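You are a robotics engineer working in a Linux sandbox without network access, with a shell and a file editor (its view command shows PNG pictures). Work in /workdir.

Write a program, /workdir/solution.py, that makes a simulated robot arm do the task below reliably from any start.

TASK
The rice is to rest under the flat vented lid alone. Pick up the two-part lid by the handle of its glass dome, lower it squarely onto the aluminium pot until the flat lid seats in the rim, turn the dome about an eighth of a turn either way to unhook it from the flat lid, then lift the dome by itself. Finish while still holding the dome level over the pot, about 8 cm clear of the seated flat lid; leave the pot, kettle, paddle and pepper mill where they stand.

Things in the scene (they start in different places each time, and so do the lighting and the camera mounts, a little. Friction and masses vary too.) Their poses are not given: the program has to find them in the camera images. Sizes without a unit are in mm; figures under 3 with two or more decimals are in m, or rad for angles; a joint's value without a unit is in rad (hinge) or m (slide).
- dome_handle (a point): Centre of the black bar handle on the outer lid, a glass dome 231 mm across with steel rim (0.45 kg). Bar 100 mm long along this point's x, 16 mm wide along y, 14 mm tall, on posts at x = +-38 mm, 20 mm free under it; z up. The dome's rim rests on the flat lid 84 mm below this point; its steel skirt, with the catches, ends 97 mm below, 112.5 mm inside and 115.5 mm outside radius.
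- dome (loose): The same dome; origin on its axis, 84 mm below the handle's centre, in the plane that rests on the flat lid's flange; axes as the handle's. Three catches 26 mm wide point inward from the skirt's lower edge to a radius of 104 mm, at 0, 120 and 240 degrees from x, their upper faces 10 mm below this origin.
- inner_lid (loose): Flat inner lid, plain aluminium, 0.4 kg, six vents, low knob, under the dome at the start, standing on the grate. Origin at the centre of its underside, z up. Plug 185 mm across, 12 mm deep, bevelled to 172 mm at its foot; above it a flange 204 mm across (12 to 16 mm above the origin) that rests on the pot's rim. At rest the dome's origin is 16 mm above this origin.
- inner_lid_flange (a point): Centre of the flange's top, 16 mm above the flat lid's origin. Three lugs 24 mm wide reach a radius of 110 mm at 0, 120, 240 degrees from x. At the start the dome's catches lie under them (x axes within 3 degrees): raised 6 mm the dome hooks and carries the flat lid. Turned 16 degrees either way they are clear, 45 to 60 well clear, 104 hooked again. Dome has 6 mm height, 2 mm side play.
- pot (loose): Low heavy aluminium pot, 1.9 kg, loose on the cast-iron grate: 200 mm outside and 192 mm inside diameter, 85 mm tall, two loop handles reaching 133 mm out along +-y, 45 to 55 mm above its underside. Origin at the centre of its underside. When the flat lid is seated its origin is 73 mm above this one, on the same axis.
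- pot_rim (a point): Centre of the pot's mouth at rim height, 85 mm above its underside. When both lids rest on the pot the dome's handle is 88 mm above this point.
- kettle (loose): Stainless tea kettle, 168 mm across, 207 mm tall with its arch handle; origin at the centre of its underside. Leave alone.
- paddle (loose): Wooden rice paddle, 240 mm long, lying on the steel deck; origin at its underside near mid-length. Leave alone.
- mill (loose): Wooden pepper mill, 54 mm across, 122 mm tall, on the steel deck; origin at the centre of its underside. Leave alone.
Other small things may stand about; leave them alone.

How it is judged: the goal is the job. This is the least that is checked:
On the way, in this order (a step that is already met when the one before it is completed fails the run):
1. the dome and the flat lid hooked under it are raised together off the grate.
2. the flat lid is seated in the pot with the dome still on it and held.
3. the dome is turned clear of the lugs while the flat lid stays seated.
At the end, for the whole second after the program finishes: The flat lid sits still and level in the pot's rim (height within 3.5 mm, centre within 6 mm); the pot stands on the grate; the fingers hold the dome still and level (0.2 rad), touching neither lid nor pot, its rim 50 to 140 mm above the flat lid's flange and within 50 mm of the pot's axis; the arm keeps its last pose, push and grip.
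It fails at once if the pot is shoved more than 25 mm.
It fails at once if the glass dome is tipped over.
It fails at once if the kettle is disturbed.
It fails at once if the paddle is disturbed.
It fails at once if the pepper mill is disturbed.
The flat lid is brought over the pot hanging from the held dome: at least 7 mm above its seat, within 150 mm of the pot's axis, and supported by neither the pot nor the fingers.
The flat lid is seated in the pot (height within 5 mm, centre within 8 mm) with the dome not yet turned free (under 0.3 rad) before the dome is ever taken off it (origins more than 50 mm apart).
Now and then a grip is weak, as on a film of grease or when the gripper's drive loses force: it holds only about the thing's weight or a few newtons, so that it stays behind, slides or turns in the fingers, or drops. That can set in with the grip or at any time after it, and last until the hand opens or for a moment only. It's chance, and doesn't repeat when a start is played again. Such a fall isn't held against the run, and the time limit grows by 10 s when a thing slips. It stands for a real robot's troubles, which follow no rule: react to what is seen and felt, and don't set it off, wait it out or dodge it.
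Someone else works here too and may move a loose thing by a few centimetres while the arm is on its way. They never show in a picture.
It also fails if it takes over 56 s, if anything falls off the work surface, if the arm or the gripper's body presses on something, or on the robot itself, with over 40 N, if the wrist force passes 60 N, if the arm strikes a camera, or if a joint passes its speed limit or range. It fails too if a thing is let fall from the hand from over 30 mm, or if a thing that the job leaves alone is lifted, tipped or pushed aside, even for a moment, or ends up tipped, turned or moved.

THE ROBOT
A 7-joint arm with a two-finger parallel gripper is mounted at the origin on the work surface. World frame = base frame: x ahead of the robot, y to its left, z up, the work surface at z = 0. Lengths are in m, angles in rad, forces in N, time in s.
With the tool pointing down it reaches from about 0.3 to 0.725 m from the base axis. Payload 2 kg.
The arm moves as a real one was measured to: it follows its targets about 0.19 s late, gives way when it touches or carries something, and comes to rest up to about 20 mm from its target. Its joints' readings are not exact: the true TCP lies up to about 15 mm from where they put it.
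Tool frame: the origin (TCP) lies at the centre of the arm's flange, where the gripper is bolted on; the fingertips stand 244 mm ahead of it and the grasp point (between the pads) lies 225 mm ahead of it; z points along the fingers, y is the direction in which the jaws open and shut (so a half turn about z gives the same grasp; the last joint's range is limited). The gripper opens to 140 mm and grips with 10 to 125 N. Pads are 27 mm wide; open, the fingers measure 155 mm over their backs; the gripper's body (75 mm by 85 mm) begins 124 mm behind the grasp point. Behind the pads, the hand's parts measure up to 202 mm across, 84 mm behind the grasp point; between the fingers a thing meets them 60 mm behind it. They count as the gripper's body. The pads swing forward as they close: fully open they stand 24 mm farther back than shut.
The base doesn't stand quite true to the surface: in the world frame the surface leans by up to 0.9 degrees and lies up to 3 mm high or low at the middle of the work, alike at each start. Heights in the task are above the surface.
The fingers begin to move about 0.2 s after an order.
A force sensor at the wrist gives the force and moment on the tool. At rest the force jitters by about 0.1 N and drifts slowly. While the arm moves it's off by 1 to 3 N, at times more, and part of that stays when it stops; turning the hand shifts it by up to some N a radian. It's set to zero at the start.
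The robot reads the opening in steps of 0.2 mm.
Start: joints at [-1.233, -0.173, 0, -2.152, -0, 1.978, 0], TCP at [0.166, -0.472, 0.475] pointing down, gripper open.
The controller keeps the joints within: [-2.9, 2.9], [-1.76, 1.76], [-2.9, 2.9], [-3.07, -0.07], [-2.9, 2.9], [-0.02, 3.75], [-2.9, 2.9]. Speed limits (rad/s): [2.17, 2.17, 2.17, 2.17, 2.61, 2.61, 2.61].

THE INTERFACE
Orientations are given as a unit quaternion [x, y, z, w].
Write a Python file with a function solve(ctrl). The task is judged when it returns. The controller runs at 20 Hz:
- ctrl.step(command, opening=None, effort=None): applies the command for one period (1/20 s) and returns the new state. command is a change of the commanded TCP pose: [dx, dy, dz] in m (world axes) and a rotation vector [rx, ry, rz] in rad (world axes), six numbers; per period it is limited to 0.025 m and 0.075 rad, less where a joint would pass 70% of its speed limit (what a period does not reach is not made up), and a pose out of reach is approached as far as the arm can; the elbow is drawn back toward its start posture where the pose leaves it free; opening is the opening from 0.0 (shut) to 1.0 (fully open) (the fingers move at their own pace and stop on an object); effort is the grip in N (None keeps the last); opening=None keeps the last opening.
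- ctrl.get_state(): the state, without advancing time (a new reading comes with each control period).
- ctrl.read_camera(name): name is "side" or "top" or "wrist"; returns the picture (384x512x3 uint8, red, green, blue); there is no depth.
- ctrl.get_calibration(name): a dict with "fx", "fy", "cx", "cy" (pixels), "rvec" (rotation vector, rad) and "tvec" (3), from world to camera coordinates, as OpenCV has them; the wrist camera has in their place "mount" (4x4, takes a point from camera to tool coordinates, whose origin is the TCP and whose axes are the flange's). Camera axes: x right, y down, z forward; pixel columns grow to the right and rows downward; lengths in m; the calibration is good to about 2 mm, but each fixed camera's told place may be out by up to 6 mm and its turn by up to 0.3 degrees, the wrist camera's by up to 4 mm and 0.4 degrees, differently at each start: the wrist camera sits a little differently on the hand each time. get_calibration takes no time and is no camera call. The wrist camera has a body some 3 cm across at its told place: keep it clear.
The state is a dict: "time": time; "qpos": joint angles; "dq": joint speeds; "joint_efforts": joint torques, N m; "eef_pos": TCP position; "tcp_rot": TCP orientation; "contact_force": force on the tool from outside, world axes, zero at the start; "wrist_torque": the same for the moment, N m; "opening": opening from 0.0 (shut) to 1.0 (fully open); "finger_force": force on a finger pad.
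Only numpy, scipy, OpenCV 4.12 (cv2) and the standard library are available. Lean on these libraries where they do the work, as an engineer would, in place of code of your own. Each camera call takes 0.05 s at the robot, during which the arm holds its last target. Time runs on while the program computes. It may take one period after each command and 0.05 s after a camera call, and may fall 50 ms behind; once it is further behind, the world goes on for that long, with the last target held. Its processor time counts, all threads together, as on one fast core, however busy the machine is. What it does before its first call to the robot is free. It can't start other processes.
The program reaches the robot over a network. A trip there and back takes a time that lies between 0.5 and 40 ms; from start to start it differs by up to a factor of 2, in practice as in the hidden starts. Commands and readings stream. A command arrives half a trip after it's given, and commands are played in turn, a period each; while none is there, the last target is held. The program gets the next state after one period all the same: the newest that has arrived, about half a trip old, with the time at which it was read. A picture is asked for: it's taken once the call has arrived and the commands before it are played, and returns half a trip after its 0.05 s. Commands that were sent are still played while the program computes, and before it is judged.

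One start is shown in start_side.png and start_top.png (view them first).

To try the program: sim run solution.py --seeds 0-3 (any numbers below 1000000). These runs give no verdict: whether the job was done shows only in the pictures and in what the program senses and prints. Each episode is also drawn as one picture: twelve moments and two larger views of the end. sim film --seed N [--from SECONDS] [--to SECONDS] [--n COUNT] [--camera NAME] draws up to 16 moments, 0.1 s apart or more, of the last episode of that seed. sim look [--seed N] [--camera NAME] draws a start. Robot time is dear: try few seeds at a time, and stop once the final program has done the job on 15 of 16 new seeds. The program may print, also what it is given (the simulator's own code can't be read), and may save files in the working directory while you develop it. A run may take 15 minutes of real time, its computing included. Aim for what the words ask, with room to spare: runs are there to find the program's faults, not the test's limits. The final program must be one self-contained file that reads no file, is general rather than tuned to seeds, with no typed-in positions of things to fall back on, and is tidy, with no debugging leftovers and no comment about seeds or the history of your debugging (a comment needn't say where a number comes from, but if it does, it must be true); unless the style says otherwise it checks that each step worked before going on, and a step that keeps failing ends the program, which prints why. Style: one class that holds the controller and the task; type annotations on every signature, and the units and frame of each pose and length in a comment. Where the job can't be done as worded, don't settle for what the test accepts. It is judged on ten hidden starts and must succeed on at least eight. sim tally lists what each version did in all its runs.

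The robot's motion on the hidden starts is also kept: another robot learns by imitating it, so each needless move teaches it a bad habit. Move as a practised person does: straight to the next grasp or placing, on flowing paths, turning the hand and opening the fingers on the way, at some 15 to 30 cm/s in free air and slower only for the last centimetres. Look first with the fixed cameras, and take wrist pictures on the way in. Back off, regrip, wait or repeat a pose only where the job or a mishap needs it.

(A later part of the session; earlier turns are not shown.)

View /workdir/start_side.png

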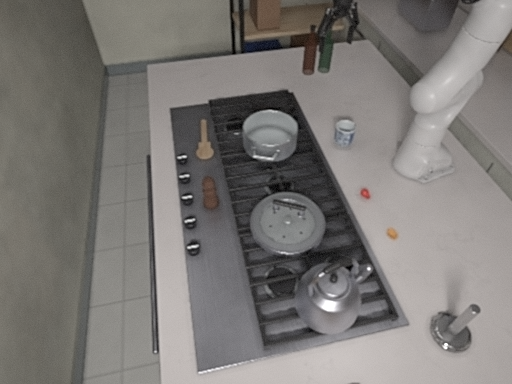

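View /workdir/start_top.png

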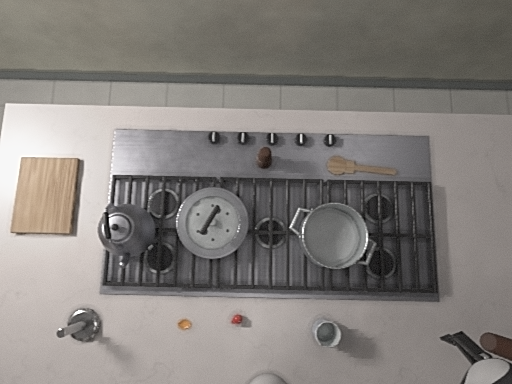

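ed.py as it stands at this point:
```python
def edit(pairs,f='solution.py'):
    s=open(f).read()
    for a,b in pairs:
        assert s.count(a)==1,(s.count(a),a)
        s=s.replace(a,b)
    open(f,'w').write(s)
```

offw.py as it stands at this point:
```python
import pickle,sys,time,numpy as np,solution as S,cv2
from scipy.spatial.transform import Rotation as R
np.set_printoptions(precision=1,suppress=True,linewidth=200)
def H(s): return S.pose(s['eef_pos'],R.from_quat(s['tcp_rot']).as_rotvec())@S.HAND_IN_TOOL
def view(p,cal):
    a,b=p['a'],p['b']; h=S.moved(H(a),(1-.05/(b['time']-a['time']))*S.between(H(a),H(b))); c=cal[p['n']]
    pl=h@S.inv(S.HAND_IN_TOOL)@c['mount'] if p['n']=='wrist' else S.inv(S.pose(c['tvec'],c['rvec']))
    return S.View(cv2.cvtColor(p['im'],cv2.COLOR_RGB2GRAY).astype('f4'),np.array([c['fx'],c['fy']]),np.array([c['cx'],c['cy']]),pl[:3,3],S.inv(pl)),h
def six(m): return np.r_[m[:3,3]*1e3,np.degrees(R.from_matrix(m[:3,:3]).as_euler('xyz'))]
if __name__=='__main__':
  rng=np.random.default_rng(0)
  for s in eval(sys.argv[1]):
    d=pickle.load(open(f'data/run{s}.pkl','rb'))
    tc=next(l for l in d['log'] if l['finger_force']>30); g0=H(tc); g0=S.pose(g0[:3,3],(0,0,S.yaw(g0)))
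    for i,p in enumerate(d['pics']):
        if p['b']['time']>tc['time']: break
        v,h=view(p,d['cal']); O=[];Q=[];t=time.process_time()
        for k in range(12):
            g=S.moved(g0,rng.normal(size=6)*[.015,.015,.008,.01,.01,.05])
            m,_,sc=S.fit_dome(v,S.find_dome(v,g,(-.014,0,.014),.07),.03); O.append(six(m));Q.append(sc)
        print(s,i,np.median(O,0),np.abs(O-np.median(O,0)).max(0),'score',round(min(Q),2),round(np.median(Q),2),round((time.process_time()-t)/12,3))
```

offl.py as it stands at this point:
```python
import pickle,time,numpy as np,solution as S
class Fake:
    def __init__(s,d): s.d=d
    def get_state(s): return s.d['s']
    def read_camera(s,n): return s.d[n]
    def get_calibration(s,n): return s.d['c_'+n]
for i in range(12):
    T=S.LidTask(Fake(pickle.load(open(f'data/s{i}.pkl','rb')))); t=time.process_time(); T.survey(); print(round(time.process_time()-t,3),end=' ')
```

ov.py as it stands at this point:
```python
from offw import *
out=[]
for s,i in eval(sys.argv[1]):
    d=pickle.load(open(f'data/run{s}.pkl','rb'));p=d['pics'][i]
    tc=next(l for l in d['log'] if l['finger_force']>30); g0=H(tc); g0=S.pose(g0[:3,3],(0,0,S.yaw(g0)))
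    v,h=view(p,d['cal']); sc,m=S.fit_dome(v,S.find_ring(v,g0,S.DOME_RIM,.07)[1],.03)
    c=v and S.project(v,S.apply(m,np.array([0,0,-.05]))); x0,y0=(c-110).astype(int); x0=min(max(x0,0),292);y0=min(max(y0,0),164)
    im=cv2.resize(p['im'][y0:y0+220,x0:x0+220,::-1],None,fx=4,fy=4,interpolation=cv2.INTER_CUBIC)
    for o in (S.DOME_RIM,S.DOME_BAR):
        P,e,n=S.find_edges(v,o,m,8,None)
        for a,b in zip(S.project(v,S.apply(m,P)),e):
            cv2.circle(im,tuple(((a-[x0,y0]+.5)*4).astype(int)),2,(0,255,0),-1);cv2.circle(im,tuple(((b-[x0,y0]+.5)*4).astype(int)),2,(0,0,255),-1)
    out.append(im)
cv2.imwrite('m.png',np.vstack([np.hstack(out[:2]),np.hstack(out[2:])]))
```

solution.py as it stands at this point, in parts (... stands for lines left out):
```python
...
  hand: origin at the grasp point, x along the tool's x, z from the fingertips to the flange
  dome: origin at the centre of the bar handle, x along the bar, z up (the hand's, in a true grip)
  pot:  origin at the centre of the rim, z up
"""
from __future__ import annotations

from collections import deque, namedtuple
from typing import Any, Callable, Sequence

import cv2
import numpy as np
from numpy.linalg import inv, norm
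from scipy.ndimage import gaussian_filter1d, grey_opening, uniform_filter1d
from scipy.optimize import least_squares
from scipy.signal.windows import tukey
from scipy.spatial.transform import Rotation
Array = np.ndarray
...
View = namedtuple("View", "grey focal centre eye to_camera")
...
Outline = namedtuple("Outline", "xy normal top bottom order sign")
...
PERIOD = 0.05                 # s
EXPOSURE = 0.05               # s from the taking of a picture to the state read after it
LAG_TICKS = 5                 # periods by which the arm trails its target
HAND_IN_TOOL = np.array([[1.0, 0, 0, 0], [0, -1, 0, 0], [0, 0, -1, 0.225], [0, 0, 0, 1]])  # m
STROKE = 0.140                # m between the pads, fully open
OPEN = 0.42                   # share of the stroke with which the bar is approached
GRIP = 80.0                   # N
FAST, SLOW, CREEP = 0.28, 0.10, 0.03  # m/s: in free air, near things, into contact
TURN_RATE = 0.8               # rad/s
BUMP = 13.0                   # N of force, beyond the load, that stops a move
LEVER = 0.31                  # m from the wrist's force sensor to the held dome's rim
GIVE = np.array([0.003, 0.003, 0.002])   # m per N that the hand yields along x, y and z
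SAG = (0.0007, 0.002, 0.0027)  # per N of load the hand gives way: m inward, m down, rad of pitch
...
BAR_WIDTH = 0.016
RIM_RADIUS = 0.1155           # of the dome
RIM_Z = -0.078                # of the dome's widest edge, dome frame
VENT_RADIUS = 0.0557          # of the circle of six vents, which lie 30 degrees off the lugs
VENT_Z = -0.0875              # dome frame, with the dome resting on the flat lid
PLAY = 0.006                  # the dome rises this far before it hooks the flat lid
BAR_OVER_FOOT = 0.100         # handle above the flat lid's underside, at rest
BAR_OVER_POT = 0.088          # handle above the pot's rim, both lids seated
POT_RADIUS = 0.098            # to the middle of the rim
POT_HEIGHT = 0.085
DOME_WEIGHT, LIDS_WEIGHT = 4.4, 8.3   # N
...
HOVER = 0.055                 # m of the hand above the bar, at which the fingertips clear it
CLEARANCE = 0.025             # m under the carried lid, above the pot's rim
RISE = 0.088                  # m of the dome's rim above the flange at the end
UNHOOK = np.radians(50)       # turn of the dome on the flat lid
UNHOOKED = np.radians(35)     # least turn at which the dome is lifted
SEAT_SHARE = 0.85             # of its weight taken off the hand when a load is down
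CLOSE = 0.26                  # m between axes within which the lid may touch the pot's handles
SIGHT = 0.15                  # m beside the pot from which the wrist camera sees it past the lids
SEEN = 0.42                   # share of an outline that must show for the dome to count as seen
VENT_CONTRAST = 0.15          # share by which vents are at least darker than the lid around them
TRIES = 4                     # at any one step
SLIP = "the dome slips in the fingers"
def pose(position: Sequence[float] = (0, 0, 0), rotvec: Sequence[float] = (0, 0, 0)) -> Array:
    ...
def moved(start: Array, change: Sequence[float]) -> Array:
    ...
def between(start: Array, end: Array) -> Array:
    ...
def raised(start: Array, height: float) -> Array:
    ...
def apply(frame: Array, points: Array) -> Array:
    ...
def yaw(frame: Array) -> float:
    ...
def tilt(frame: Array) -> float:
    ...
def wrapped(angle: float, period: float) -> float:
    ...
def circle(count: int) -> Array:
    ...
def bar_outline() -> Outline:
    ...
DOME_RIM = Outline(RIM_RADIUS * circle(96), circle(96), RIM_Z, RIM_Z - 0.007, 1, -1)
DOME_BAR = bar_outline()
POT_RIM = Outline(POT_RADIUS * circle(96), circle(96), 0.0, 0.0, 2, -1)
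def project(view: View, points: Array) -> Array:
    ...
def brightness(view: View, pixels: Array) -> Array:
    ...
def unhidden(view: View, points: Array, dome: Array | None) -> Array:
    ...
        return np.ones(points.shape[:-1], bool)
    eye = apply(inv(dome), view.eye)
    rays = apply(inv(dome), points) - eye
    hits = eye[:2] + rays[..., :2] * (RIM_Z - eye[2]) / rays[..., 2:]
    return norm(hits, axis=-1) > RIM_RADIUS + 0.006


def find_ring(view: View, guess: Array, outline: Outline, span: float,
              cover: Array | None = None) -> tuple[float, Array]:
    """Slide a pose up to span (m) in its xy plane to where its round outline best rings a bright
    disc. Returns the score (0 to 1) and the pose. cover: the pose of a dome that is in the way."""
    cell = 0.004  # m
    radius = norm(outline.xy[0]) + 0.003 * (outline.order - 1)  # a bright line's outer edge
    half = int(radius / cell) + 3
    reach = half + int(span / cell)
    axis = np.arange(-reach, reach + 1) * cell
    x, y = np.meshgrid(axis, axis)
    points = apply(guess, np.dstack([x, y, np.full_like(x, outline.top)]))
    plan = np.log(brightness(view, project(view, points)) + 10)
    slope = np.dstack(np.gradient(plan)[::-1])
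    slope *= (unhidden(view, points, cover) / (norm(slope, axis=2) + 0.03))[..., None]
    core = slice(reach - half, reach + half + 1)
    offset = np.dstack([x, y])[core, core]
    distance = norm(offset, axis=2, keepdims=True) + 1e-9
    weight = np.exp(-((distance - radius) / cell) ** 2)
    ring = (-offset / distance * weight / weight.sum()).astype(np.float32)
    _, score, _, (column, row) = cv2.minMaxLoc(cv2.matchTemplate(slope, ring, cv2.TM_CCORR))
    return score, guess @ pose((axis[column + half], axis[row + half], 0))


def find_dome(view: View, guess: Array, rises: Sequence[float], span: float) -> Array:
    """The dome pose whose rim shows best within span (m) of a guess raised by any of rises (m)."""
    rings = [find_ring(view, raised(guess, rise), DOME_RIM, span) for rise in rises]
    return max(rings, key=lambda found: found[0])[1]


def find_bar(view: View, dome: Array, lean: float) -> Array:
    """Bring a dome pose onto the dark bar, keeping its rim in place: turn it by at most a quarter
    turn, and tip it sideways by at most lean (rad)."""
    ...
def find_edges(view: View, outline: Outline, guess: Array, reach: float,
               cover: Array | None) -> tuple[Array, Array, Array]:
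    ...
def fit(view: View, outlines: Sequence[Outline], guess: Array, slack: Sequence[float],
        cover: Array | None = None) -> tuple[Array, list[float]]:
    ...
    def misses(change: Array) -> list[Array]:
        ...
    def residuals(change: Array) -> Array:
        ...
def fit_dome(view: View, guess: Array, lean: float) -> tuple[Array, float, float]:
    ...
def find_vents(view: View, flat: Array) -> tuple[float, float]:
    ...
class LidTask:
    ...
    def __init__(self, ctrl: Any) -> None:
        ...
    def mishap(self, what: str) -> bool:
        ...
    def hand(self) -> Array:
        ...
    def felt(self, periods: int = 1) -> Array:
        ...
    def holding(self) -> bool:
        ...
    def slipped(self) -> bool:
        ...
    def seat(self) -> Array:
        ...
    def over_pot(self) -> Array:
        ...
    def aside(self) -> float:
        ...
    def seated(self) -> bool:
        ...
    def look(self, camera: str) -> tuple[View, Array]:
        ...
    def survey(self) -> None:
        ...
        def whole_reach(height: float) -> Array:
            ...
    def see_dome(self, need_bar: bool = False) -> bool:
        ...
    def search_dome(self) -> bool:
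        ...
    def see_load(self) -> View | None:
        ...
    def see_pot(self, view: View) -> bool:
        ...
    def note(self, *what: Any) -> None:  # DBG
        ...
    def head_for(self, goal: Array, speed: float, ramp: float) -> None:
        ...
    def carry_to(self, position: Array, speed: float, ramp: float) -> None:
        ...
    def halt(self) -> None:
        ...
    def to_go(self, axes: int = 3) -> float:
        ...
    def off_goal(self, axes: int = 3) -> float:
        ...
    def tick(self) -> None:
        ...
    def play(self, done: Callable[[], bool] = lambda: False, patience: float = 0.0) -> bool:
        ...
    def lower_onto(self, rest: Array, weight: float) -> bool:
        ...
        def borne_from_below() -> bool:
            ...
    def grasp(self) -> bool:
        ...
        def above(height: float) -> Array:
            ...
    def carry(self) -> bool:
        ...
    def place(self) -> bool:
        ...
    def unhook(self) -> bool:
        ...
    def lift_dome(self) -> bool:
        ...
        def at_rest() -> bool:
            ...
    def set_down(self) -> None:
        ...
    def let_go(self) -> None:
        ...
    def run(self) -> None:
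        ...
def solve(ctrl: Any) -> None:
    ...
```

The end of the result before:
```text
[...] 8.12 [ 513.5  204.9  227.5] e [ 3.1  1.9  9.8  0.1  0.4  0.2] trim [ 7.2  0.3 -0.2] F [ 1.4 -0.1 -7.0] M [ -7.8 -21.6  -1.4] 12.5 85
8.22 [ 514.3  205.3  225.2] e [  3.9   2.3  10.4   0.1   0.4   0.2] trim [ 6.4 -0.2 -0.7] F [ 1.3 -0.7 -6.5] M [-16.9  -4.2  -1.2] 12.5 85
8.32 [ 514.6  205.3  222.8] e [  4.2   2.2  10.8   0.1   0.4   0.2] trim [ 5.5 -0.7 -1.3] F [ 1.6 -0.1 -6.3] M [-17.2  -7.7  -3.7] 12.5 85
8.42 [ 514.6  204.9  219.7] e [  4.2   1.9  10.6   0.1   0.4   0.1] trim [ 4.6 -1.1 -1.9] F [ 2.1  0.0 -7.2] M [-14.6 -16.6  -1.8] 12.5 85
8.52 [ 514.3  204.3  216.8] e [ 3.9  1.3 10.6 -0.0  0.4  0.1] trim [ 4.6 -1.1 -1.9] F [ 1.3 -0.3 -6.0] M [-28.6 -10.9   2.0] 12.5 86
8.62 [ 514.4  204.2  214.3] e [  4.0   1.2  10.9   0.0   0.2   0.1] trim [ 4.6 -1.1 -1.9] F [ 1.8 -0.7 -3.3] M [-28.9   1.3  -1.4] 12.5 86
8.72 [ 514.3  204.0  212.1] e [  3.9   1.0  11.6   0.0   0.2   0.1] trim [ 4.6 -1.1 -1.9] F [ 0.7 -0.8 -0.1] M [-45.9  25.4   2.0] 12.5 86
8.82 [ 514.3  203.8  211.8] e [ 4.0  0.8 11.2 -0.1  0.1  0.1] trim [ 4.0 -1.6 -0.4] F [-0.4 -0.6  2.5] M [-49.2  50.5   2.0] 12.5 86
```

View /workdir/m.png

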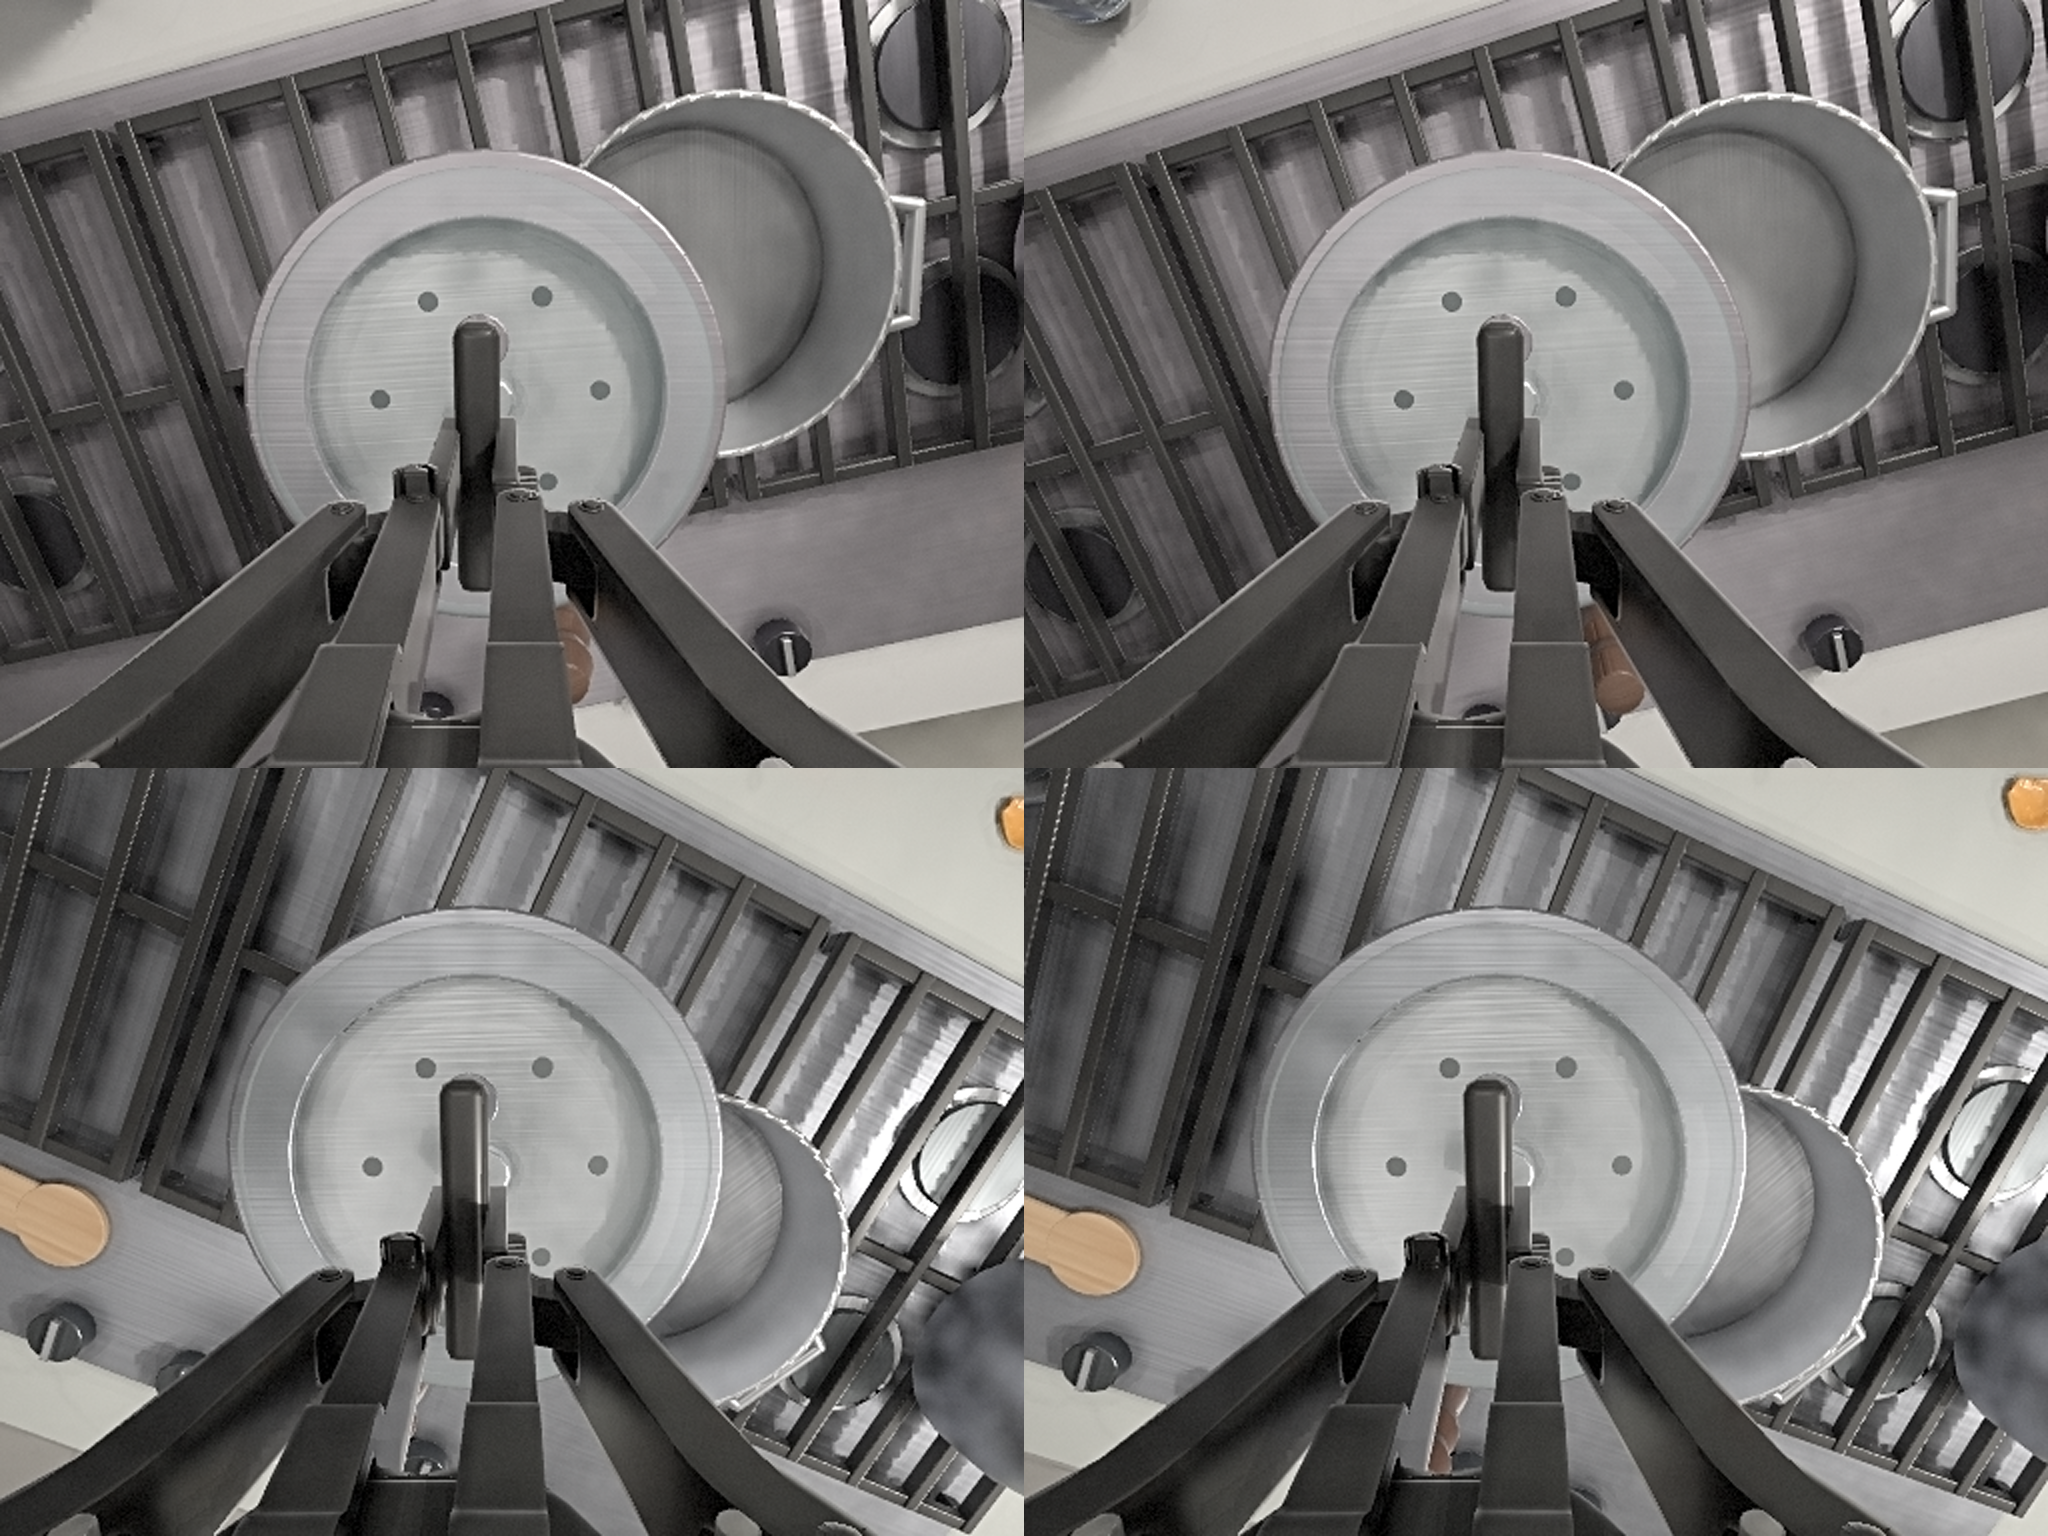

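```bash
cd /workdir; python3 - <<'E'
from ed import edit
s=open('solution.py').read()
a=s.index("def find_ring"); b=s.index("def find_dome")
s=s[:a]+'''def find_ring(view: View, guess: Array, outline: Outline, span: float,
              cover: Array | None = None) -> tuple[float, Array]:
    """Slide a pose up to span (m) in its xy plane to where its round outline shows best. Returns
    the score (at most 1) and the pose. cover: the pose of a dome that is in the way."""
    cell = 0.004 if outline.order == 1 else 0.003  # m
    radius = norm(outline.xy[0])
    half = int(radius / cell) + 3
    reach = half + int(span / cell)
    axis = np.arange(-reach, reach + 1) * cell
    x, y = np.meshgrid(axis, axis)
    points = apply(guess, np.dstack([x, y, np.full_like(x, outline.top)]))
    plan = np.log(brightness(view, project(view, points)) + 10)
    # The derivative along a direction is a binomial sum of the derivatives along x and y.
    orders = [(outline.order - k, k) for k in range(outline.order + 1)]
    slopes = np.dstack([cv2.Sobel(plan, -1, i, j) / 8 for i, j in orders])
    slopes *= (unhidden(view, points, cover) / (norm(slopes, axis=2) + 0.03))[..., None]
    core = slice(reach - half, reach + half + 1)
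    outward = np.arctan2(y[core, core], x[core, core])
    band = np.exp(-((np.hypot(x[core, core], y[core, core]) - radius) / cell) ** 2)
    ring = np.dstack([comb(outline.order, j) * np.cos(outward) ** i * np.sin(outward) ** j * band
                      for i, j in orders]) * outline.sign / band.sum()
    scores = cv2.matchTemplate(slopes, ring.astype(np.float32), cv2.TM_CCORR)
    _, score, _, (column, row) = cv2.minMaxLoc(scores)
    return score, guess @ pose((axis[column + half], axis[row + half], 0))


'''+s[b:]
s=s.replace("from typing","from math import comb\nfrom typing")
open('solution.py','w').write(s)
E
cat > offp.py <<'E'
from offw import *
rng=np.random.default_rng(0)
for s in eval(sys.argv[1]):
    d=pickle.load(open(f'data/run{s}.pkl','rb'))
    class F:
        def get_state(s): return d['pics'][0]['a']
        def read_camera(s,n): return d['pics'][0]['im']
        def get_calibration(s,n): return d['cal'][n]
    T=S.LidTask(F()); T.note=lambda *a:None; T.survey(); p0=T.pot.copy(); p0[2,3]=.123
    for i,p in enumerate(d['pics']):
        v,h=view(p,d['cal']); off=np.linalg.norm((h-p0)[:2,3])
        if p['b']['finger_force']<30 or off<.05 or off>.25: continue
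        dome,sh=S.fit(v,(S.DOME_RIM,S.DOME_BAR),h,(.005,.005,.01,.03,.03,.02)); O=[];Q=[];G=[];t=time.process_time()
        for k in range(10):
            g=S.moved(p0,rng.normal(size=6)*[.018,.018,.003,0,0,0])
            sc,g=S.find_ring(v,g,S.POT_RIM,.07,dome); m,(q,)=S.fit(v,(S.POT_RIM,),g,(.01,.01,.002,.005,.005,0),dome); O.append(six(m));Q.append(q);G.append(sc)
        print(s,i,round(off,3),np.median(O,0),np.abs(O-np.median(O,0)).max(0)[:3],'share',round(min(Q),2),round(np.median(Q),2),'ring',round(min(G),2),round((time.process_time()-t)/10,3))
E
python3 offp.py 'range(11)'; python3 offl.py
```

```bash
cd /workdir; cat > ident.py <<'E'
import pickle,numpy as np,solution as S
from scipy.spatial.transform import Rotation as R
np.set_printoptions(precision=2,suppress=True,linewidth=200)
DH=[(0,.333,0),(0,0,-1),(0,.316,1),(.0825,0,1),(-.0825,.384,-1),(0,0,1),(.088,0,1)]
def fk(q):
    T=np.eye(4);Ts=[]
    for (a,dd,al),qi in zip(DH,q):
        T=T@S.pose((a,0,0),(al*np.pi/2,0,0))@S.pose((0,0,dd),(0,0,qi));Ts.append(T)
    return Ts,T@S.pose((0,0,.107))
def jac(Ts,p): return np.array([np.r_[np.cross(T[:3,2],p-T[:3,3]),T[:3,2]] for T in Ts]).T
if __name__=='__main__':
  for s in (7,8,9,4):
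    d=pickle.load(open(f'data/run{s}.pkl','rb'));L=d['log']
    s0=d['pics'][0]['a']; sent=fk([-1.233,-.173,0,-2.152,0,1.978,0])[1]
    print(s, S.between(sent,S.pose(s0['eef_pos'],R.from_quat(s0['tcp_rot']).as_rotvec()))*1e3)
    for k,l in enumerate(L):
        sent=S.moved(sent,l['cmd']); Ts,F=fk(l['qpos']); J=jac(Ts,F[:3,3]); e=S.between(F,sent)
        if s==8 and k%3==0 and 2.4<l['time']<9:
            K=np.diag([40,30,50,25,35,25,10])+J.T@np.diag([400]*3+[15]*3)@J
            tau=K@np.linalg.pinv(J)@e+J.T@np.r_[0,0,-7.5*(l['time']>4.6),0,0,0]
            print(f"{l['time']:.2f}",'dq',l['dq'],'tau',tau,'e',e[:3]*1e3,np.degrees(e[3:]))
E
python3 ident.py
```

```text
0 4 0.234 [537.6 150.8 120.2  -0.2  -0.    0. ] [0.2 0.5 0.9] share 0.48 0.52 ring 0.1 0.014
0 5 0.131 [556.1 179.2 124.9   0.   -0.   -0. ] [36.6 75.1  4.2] share 0.16 0.31 ring 0.09 0.014
1 5 0.135 [ 500.1 -196.7  123.7   -0.    -0.1    0. ] [1.3 5.2 5.3] share 0.36 0.42 ring 0.13 0.015
2 5 0.138 [502.  152.5 121.4   0.   -0.   -0. ] [0.  0.4 0.8] share 0.58 0.58 ring 0.12 0.011
3 5 0.134 [ 474.  -196.9  122.4   -0.1   -0.1    0. ] [ 2.6 43.6  8.8] share 0.12 0.31 ring 0.11 0.013
4 5 0.132 [564.9 166.6 121.8   0.    0.1   0. ] [25.9 36.5  3.3] share 0.02 0.47 ring 0.1 0.013
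5 5 0.141 [ 466.8 -192.5  122.4   -0.1   -0.1    0. ] [1.1 2.9 4. ] share 0.33 0.35 ring 0.15 0.013
6 5 0.146 [526.8 154.9 124.3  -0.    0.   -0. ] [ 5.3 36.8  8.9] share 0.07 0.58 ring 0.12 0.012
6 6 0.153 [526.8 155.4 124.2  -0.   -0.    0. ] [0.1 0.9 1.5] share 0.57 0.59 ring 0.1 0.012
6 10 0.149 [526.7 155.4 123.8  -0.   -0.    0. ] [0.  0.7 1.2] share 0.56 0.58 ring 0.13 0.011
6 11 0.152 [526.6 155.6 123.8  -0.   -0.    0. ] [0.1 1.1 1.6] share 0.56 0.59 ring 0.13 0.011
6 15 0.153 [527.2 153.3 123.4  -0.   -0.    0. ] [0.1 1.7 2.6] share 0.52 0.57 ring 0.14 0.012
7 5 0.148 [ 498.  -156.8  127.5   -0.    -0.1    0. ] [ 8.8 37.9  9.8] share 0.07 0.49 ring 0.12 0.012
8 5 0.147 [506.8 203.  123.6   0.   -0.   -0. ] [0.2 0.9 1.4] share 0.53 0.57 ring 0.16 0.012
9 5 0.138 [ 535.6 -156.5  128.1   -0.    -0.2    0. ] [0.  0.8 1.2] share 0.39 0.49 ring 0.12 0.012
10 5 0.141 [570.8 142.4 121.9  -0.    0.   -0. ] [98.6 73.7  5.6] share 0.08 0.29 ring 0.09 0.014
10 6 0.145 [570.7 141.9 121.9  -0.    0.1  -0. ] [ 97.6 112.1   4.7] share 0.12 0.4 ring 0.11 0.013
10 10 0.142 [570.9 156.6 124.7  -0.    0.   -0. ] [100.8  45.5   5.5] share 0.1 0.18 ring 0.09 0.014
10 11 0.149 [570.8 141.1 122.2  -0.    0.1  -0. ] [0.8 5.5 8.1] share 0.31 0.4 ring 0.1 0.013
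10 15 0.143 [571.8 197.8 124.5  -0.   -0.   -0. ] [110.3  74.3   7. ] share 0.05 0.15 ring 0.1 0.014
10 16 0.148 [570.9 141.8 121.3  -0.    0.1  -0. ] [0.3 4.1 6.2] share 0.3 0.43 ring 0.09 0.013
10 20 0.145 [570.9 141.3 122.8  -0.    0.   -0. ] [102.  103.7   7. ] share 0.1 0.21 ring 0.09 0.014
10 21 0.147 [571.  143.7 121.   -0.    0.   -0. ] [98.4 63.   7. ] share 0.09 0.38 ring 0.1 0.013
10 25 0.142 [570.9 151.  122.8   0.    0.   -0. ] [100.   70.2   4.2] share 0.09 0.23 ring 0.09 0.014
10 26 0.148 [570.8 140.7 122.8  -0.    0.1  -0. ] [43.2 66.8  6.5] share 0.1 0.38 ring 0.09 0.013
0.16 survey [ 546.5 -146.2  129.1    0.     0.    15.2] 0.98 [530.  162.  108.3   0.    0.    0. ] 0.99
0.081 0.15 survey [505.8 213.5 125.5   0.    0.   -7.2] 0.98 [ 487.4 -173.7  107.     0.     0.     0. ] 0.92
0.076 0.14 survey [ 524.3 -158.8  135.8    0.     0.   -30.7] 0.98 [492.  162.2 113.7   0.    0.    0. ] 1.0
0.079 0.17 survey [469.7 152.4 131.    0.    0.  -23.6] 1.0 [ 471.6 -183.7  111.3    0.     0.     0. ] 0.95
0.072 0.17 survey [ 518.9 -180.9  120.1    0.     0.   -22.7] 0.98 [554.9 181.   99.6   0.    0.    0. ] 0.98
0.073 0.17 survey [539.9 194.8 126.9   0.    0.  -33.6] 0.96 [ 465.4 -183.3  107.2    0.     0.     0. ] 0.98
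0.075 0.15 survey [ 558.  -166.5  129.6    0.     0.   -14.4] 1.0 [512.5 165.1 107.8   0.    0.    0. ] 0.98
0.072 0.14 survey [524.8 200.2 127.6   0.    0.   20.3] 0.99 [ 492.6 -149.9  107.     0.     0.     0. ] 0.96
0.075 0.17 survey [ 546.2 -187.7  131.6    0.     0.   -10.5] 0.98 [492.3 206.5 108.9   0.    0.    0. ] 0.95
0.078 0.16 survey [555.1 161.7 132.3   0.    0.   25.9] 1.0 [ 539.7 -143.7  109.2    0.     0.     0. ] 0.91
0.078 0.16 survey [ 512.5 -199.5  121.1    0.     0.    24.2] 0.98 [557.7 158.4 102.4   0.    0.    0. ] 0.99
0.078 0.15 survey [ 469.  -146.3  132.5    0.     0.   -22.5] 0.99 [467.9 175.7 110.5   0.    0.    0. ] 0.98
0.078
```

```text
7 [ 0.09 -0.25 -1.42  2.47  0.86 -0.  ]
8 [ 0.09 -0.26 -1.41  2.42  0.84 -0.02]
2.48 dq [ 0.27  0.46  0.    0.17 -0.16  0.24  0.  ] tau [ 3.43  7.32  3.36  0.03 -1.7   1.21 -0.63] e [ 26.12   0.68 -17.92] [-0.61  0.02  2.48]
2.63 dq [ 0.06  0.28  0.    0.1  -0.1   0.15  0.  ] tau [ 0.99  4.78  0.6   0.21 -1.83  1.37 -0.13] e [ 16.35  -3.91 -12.46] [-1.29 -0.47  0.97]
2.78 dq [ 0.08  0.17 -0.07  0.02 -0.07  0.17 -0.  ] tau [-0.01  4.25 -0.53 -0.88 -1.63  1.24  0.09] e [  9.9   -4.84 -13.22] [-1.32 -0.48  0.26]
2.93 dq [ 0.1   0.14 -0.12 -0.   -0.04  0.15 -0.  ] tau [-0.12  4.92 -0.74 -2.24 -1.52  1.18  0.16] e [  6.92  -3.98 -17.12] [-1.28 -0.41  0.06]
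3.08 dq [ 0.1   0.16 -0.12 -0.01 -0.03  0.17 -0.  ] tau [ 0.13  5.28 -0.59 -3.62 -1.43  1.11  0.2 ] e [  3.3   -1.66 -20.13] [-1.29 -0.34  0.  ]
3.33 dq [ 0.06  0.09 -0.06 -0.04 -0.01  0.11  0.  ] tau [ 0.9   1.44  0.32 -2.37 -1.18  1.02  0.22] e [-2.03  3.46 -8.47] [-1.55 -0.61 -0.02]
3.48 dq [ 0.08  0.01 -0.08 -0.11  0.    0.13 -0.  ] tau [ 1.04 -0.5   0.54 -1.57 -1.13  0.9   0.26] e [-4.23  4.93 -2.17] [-1.69 -0.63 -0.1 ]
3.62 dq [ 0.09  0.   -0.08 -0.06 -0.    0.07  0.  ] tau [ 0.69 -1.83  0.24 -0.72 -1.08  0.78  0.34] e [-5.27  4.16  2.61] [-1.73 -0.61 -0.33]
3.77 dq [ 0.09  0.   -0.08 -0.03  0.    0.04  0.  ] tau [ 0.4  -2.84  0.01 -0.33 -1.    0.74  0.4 ] e [-6.82  3.84  5.87] [-1.77 -0.67 -0.54]
3.92 dq [ 0.08 -0.01 -0.08 -0.02 -0.    0.02  0.  ] tau [ 0.29 -3.73 -0.05 -0.09 -0.9   0.71  0.45] e [-8.36  4.16  8.57] [-1.76 -0.74 -0.68]
4.08 dq [ 0.07 -0.05 -0.07 -0.03 -0.02  0.    0.  ] tau [ 0.23 -3.87 -0.06 -0.06 -0.74  0.65  0.48] e [-8.73  4.21  9.07] [-1.6  -0.75 -0.79]
4.22 dq [ 0.07 -0.03 -0.07 -0.03  0.    0.   -0.  ] tau [ 0.12 -7.17  0.07  2.95 -0.48  1.04  0.44] e [-6.53  3.26 21.25] [-1.65 -1.51 -0.8 ]
4.38 dq [ 0.06 -0.06 -0.07 -0.    0.    0.    0.01] tau [ -0.   -10.88   0.2    6.19  -0.13   0.81   0.37] e [-5.22  2.54 35.51] [-1.44 -1.65 -0.79]
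4.53 dq [ 0.06 -0.1  -0.06  0.   -0.    0.01  0.  ] tau [ -0.27 -15.07   0.22  10.27   0.37  -0.09   0.27] e [-3.58  1.21 52.88] [-0.86 -1.13 -0.79]
4.67 dq [ 0.04 -0.15 -0.06  0.14  0.   -0.29  0.01] tau [ -0.27 -14.26   0.3   10.86   0.89  -1.56   0.13] e [-1.1   0.49 68.36] [-0.2  -0.74 -0.68]
4.92 dq [ 0.02 -0.14 -0.02  0.18  0.03 -0.26 -0.  ] tau [  1.06 -10.35   1.44   8.37   1.15  -1.72   0.01] e [-0.97  5.22 55.08] [ 0.5  -0.49 -0.24]
5.07 dq [ 0.06 -0.09 -0.02  0.22  0.06 -0.39  0.  ] tau [  4.46 -10.06   4.73   6.65   1.48  -1.87   0.16] e [-2.98 19.03 51.3 ] [ 0.68 -0.44 -0.09]
5.22 dq [ 0.12 -0.14  0.    0.11  0.07 -0.26 -0.  ] tau [ 9.74 -8.55  9.86  1.94  1.91 -1.67  0.66] e [-7.78 41.51 38.41] [ 0.5  -0.59 -0.4 ]
5.37 dq [ 0.27 -0.16  0.02 -0.02  0.06 -0.17  0.22] tau [14.42 -7.11 14.54 -2.62  2.36 -1.6   1.26] e [-13.77  61.89  25.56] [ 0.31 -0.58 -1.  ]
5.52 dq [ 0.3  -0.21  0.15 -0.21  0.06 -0.01  0.41] tau [16.07 -6.54 16.37 -4.89  2.57 -1.6   1.48] e [-20.76  69.34  19.07] [ 0.14 -0.55 -1.21]
5.67 dq [ 0.32 -0.23  0.2  -0.28  0.06 -0.    0.48] tau [15.44 -6.4  15.94 -4.62  2.58 -1.47  1.55] e [-24.45  66.29  18.67] [-0.04 -0.74 -1.41]
5.82 dq [ 0.31 -0.22  0.19 -0.25  0.06 -0.    0.47] tau [14.68 -6.   15.38 -3.5   2.58 -1.18  1.59] e [-24.45  62.1   19.36] [-0.09 -1.05 -1.56]
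5.97 dq [ 0.31 -0.18  0.18 -0.19  0.06 -0.    0.46] tau [14.56 -5.21 15.44 -2.41  2.63 -0.95  1.62] e [-22.79  60.53  19.22] [-0.01 -1.21 -1.6 ]
6.12 dq [ 0.31 -0.11  0.19 -0.11  0.04 -0.    0.49] tau [14.73 -4.3  15.79 -1.4   2.66 -0.77  1.66] e [-20.99  60.45  18.77] [ 0.12 -1.23 -1.58]
6.37 dq [ 0.25 -0.01  0.14 -0.01  0.03 -0.    0.35] tau [ 8.62 -2.52  9.33  0.09  1.73 -0.49  1.31] e [-13.93  35.28  18.75] [ 0.25 -1.16 -1.67]
6.52 dq [ 0.19  0.    0.09  0.   -0.    0.    0.33] tau [11.54 -1.52 12.64  1.83  1.82 -0.4   1.58] e [-9.39 48.41 19.69] [ 0.32 -0.93 -1.64]
6.67 dq [ 0.28  0.02  0.13  0.01  0.   -0.    0.43] tau [10.08  0.21 11.21  3.94  1.22 -0.27  1.42] e [ 1.32 45.2  20.9 ] [ 0.39 -0.61 -1.33]
6.82 dq [0.29 0.12 0.06 0.16 0.   0.   0.34] tau [ 4.36  2.49  5.1   3.13  0.2  -0.3   1.08] e [10.16 24.37 15.8 ] [ 0.22 -0.24 -1.38]
6.97 dq [ 0.14  0.16  0.    0.13 -0.    0.    0.15] tau [-0.31  4.51  0.04  0.15 -0.62 -0.39  0.81] e [12.99  5.65  6.24] [-0.23 -0.1  -1.5 ]
7.12 dq [ 0.07  0.14 -0.08  0.03 -0.01 -0.    0.01] tau [-1.99  4.25 -1.85 -0.37 -1.08 -0.07  0.68] e [13.42 -1.48  5.47] [-0.47 -0.67 -1.46]
7.27 dq [ 0.08  0.12 -0.14  0.01 -0.04  0.01 -0.  ] tau [-1.57  2.03 -1.52  1.38 -1.08  0.46  0.62] e [12.33 -0.44 12.94] [-0.35 -1.62 -1.29]
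7.42 dq [ 0.09  0.08 -0.13  0.04 -0.03  0.02 -0.01] tau [-0.48  0.44 -0.45  2.45 -0.93  0.76  0.56] e [10.08  2.88 17.94] [-0.22 -2.17 -1.03]
7.57 dq [ 0.1   0.04 -0.11  0.04 -0.02  0.02  0.01] tau [ 0.32 -0.18  0.35  2.54 -0.81  0.76  0.54] e [ 7.66  5.07 19.37] [-0.22 -2.28 -0.9 ]
7.72 dq [ 0.1   0.02 -0.1   0.03 -0.01  0.01  0.01] tau [ 0.57  0.33  0.6   1.59 -0.78  0.75  0.58] e [ 5.93  5.48 16.33] [-0.27 -2.23 -0.94]
7.87 dq [ 0.1   0.02 -0.09 -0.   -0.01  0.04  0.02] tau [ 0.46  1.21  0.47  0.4  -0.8   0.75  0.62] e [ 4.94  4.76 12.08] [-0.32 -2.14 -1.06]
8.02 dq [ 0.1   0.04 -0.08 -0.   -0.01  0.05  0.02] tau [ 0.25  1.61  0.24 -0.54 -0.8   0.74  0.62] e [3.48 3.39 9.4 ] [-0.35 -2.11 -1.11]
8.17 dq [ 0.09  0.05 -0.09  0.   -0.01  0.04  0.01] tau [ 0.11  1.6   0.08 -1.39 -0.79  0.73  0.62] e [1.02 1.9  7.79] [-0.39 -2.16 -1.13]
8.32 dq [ 0.08  0.03 -0.08 -0.04 -0.    0.07 -0.  ] tau [ 0.14  1.58  0.09 -2.18 -0.76  0.81  0.61] e [-1.38  1.08  6.26] [-0.38 -2.29 -1.13]
8.47 dq [ 0.08 -0.   -0.07 -0.06 -0.01  0.1   0.01] tau [ 0.21  1.51  0.15 -2.53 -0.75  0.77  0.6 ] e [-2.79  0.78  5.81] [-0.4  -2.28 -1.11]
8.62 dq [ 0.07 -0.   -0.07 -0.06 -0.    0.08  0.  ] tau [ 0.24  2.57  0.19 -3.21 -0.7   0.63  0.6 ] e [-2.19  1.15  2.34] [-0.4  -1.95 -1.1 ]
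8.77 dq [ 0.07  0.   -0.07  0.   -0.01  0.    0.  ] tau [ 0.26  4.11  0.2  -4.39 -0.7   0.4   0.61] e [-1.94  1.28 -3.02] [-0.51 -1.5  -1.1 ]
9 [ 0.1  -0.25 -1.4   2.4   0.86  0.03]
4 [ 0.1  -0.26 -1.41  2.44  0.85  0.02]
```

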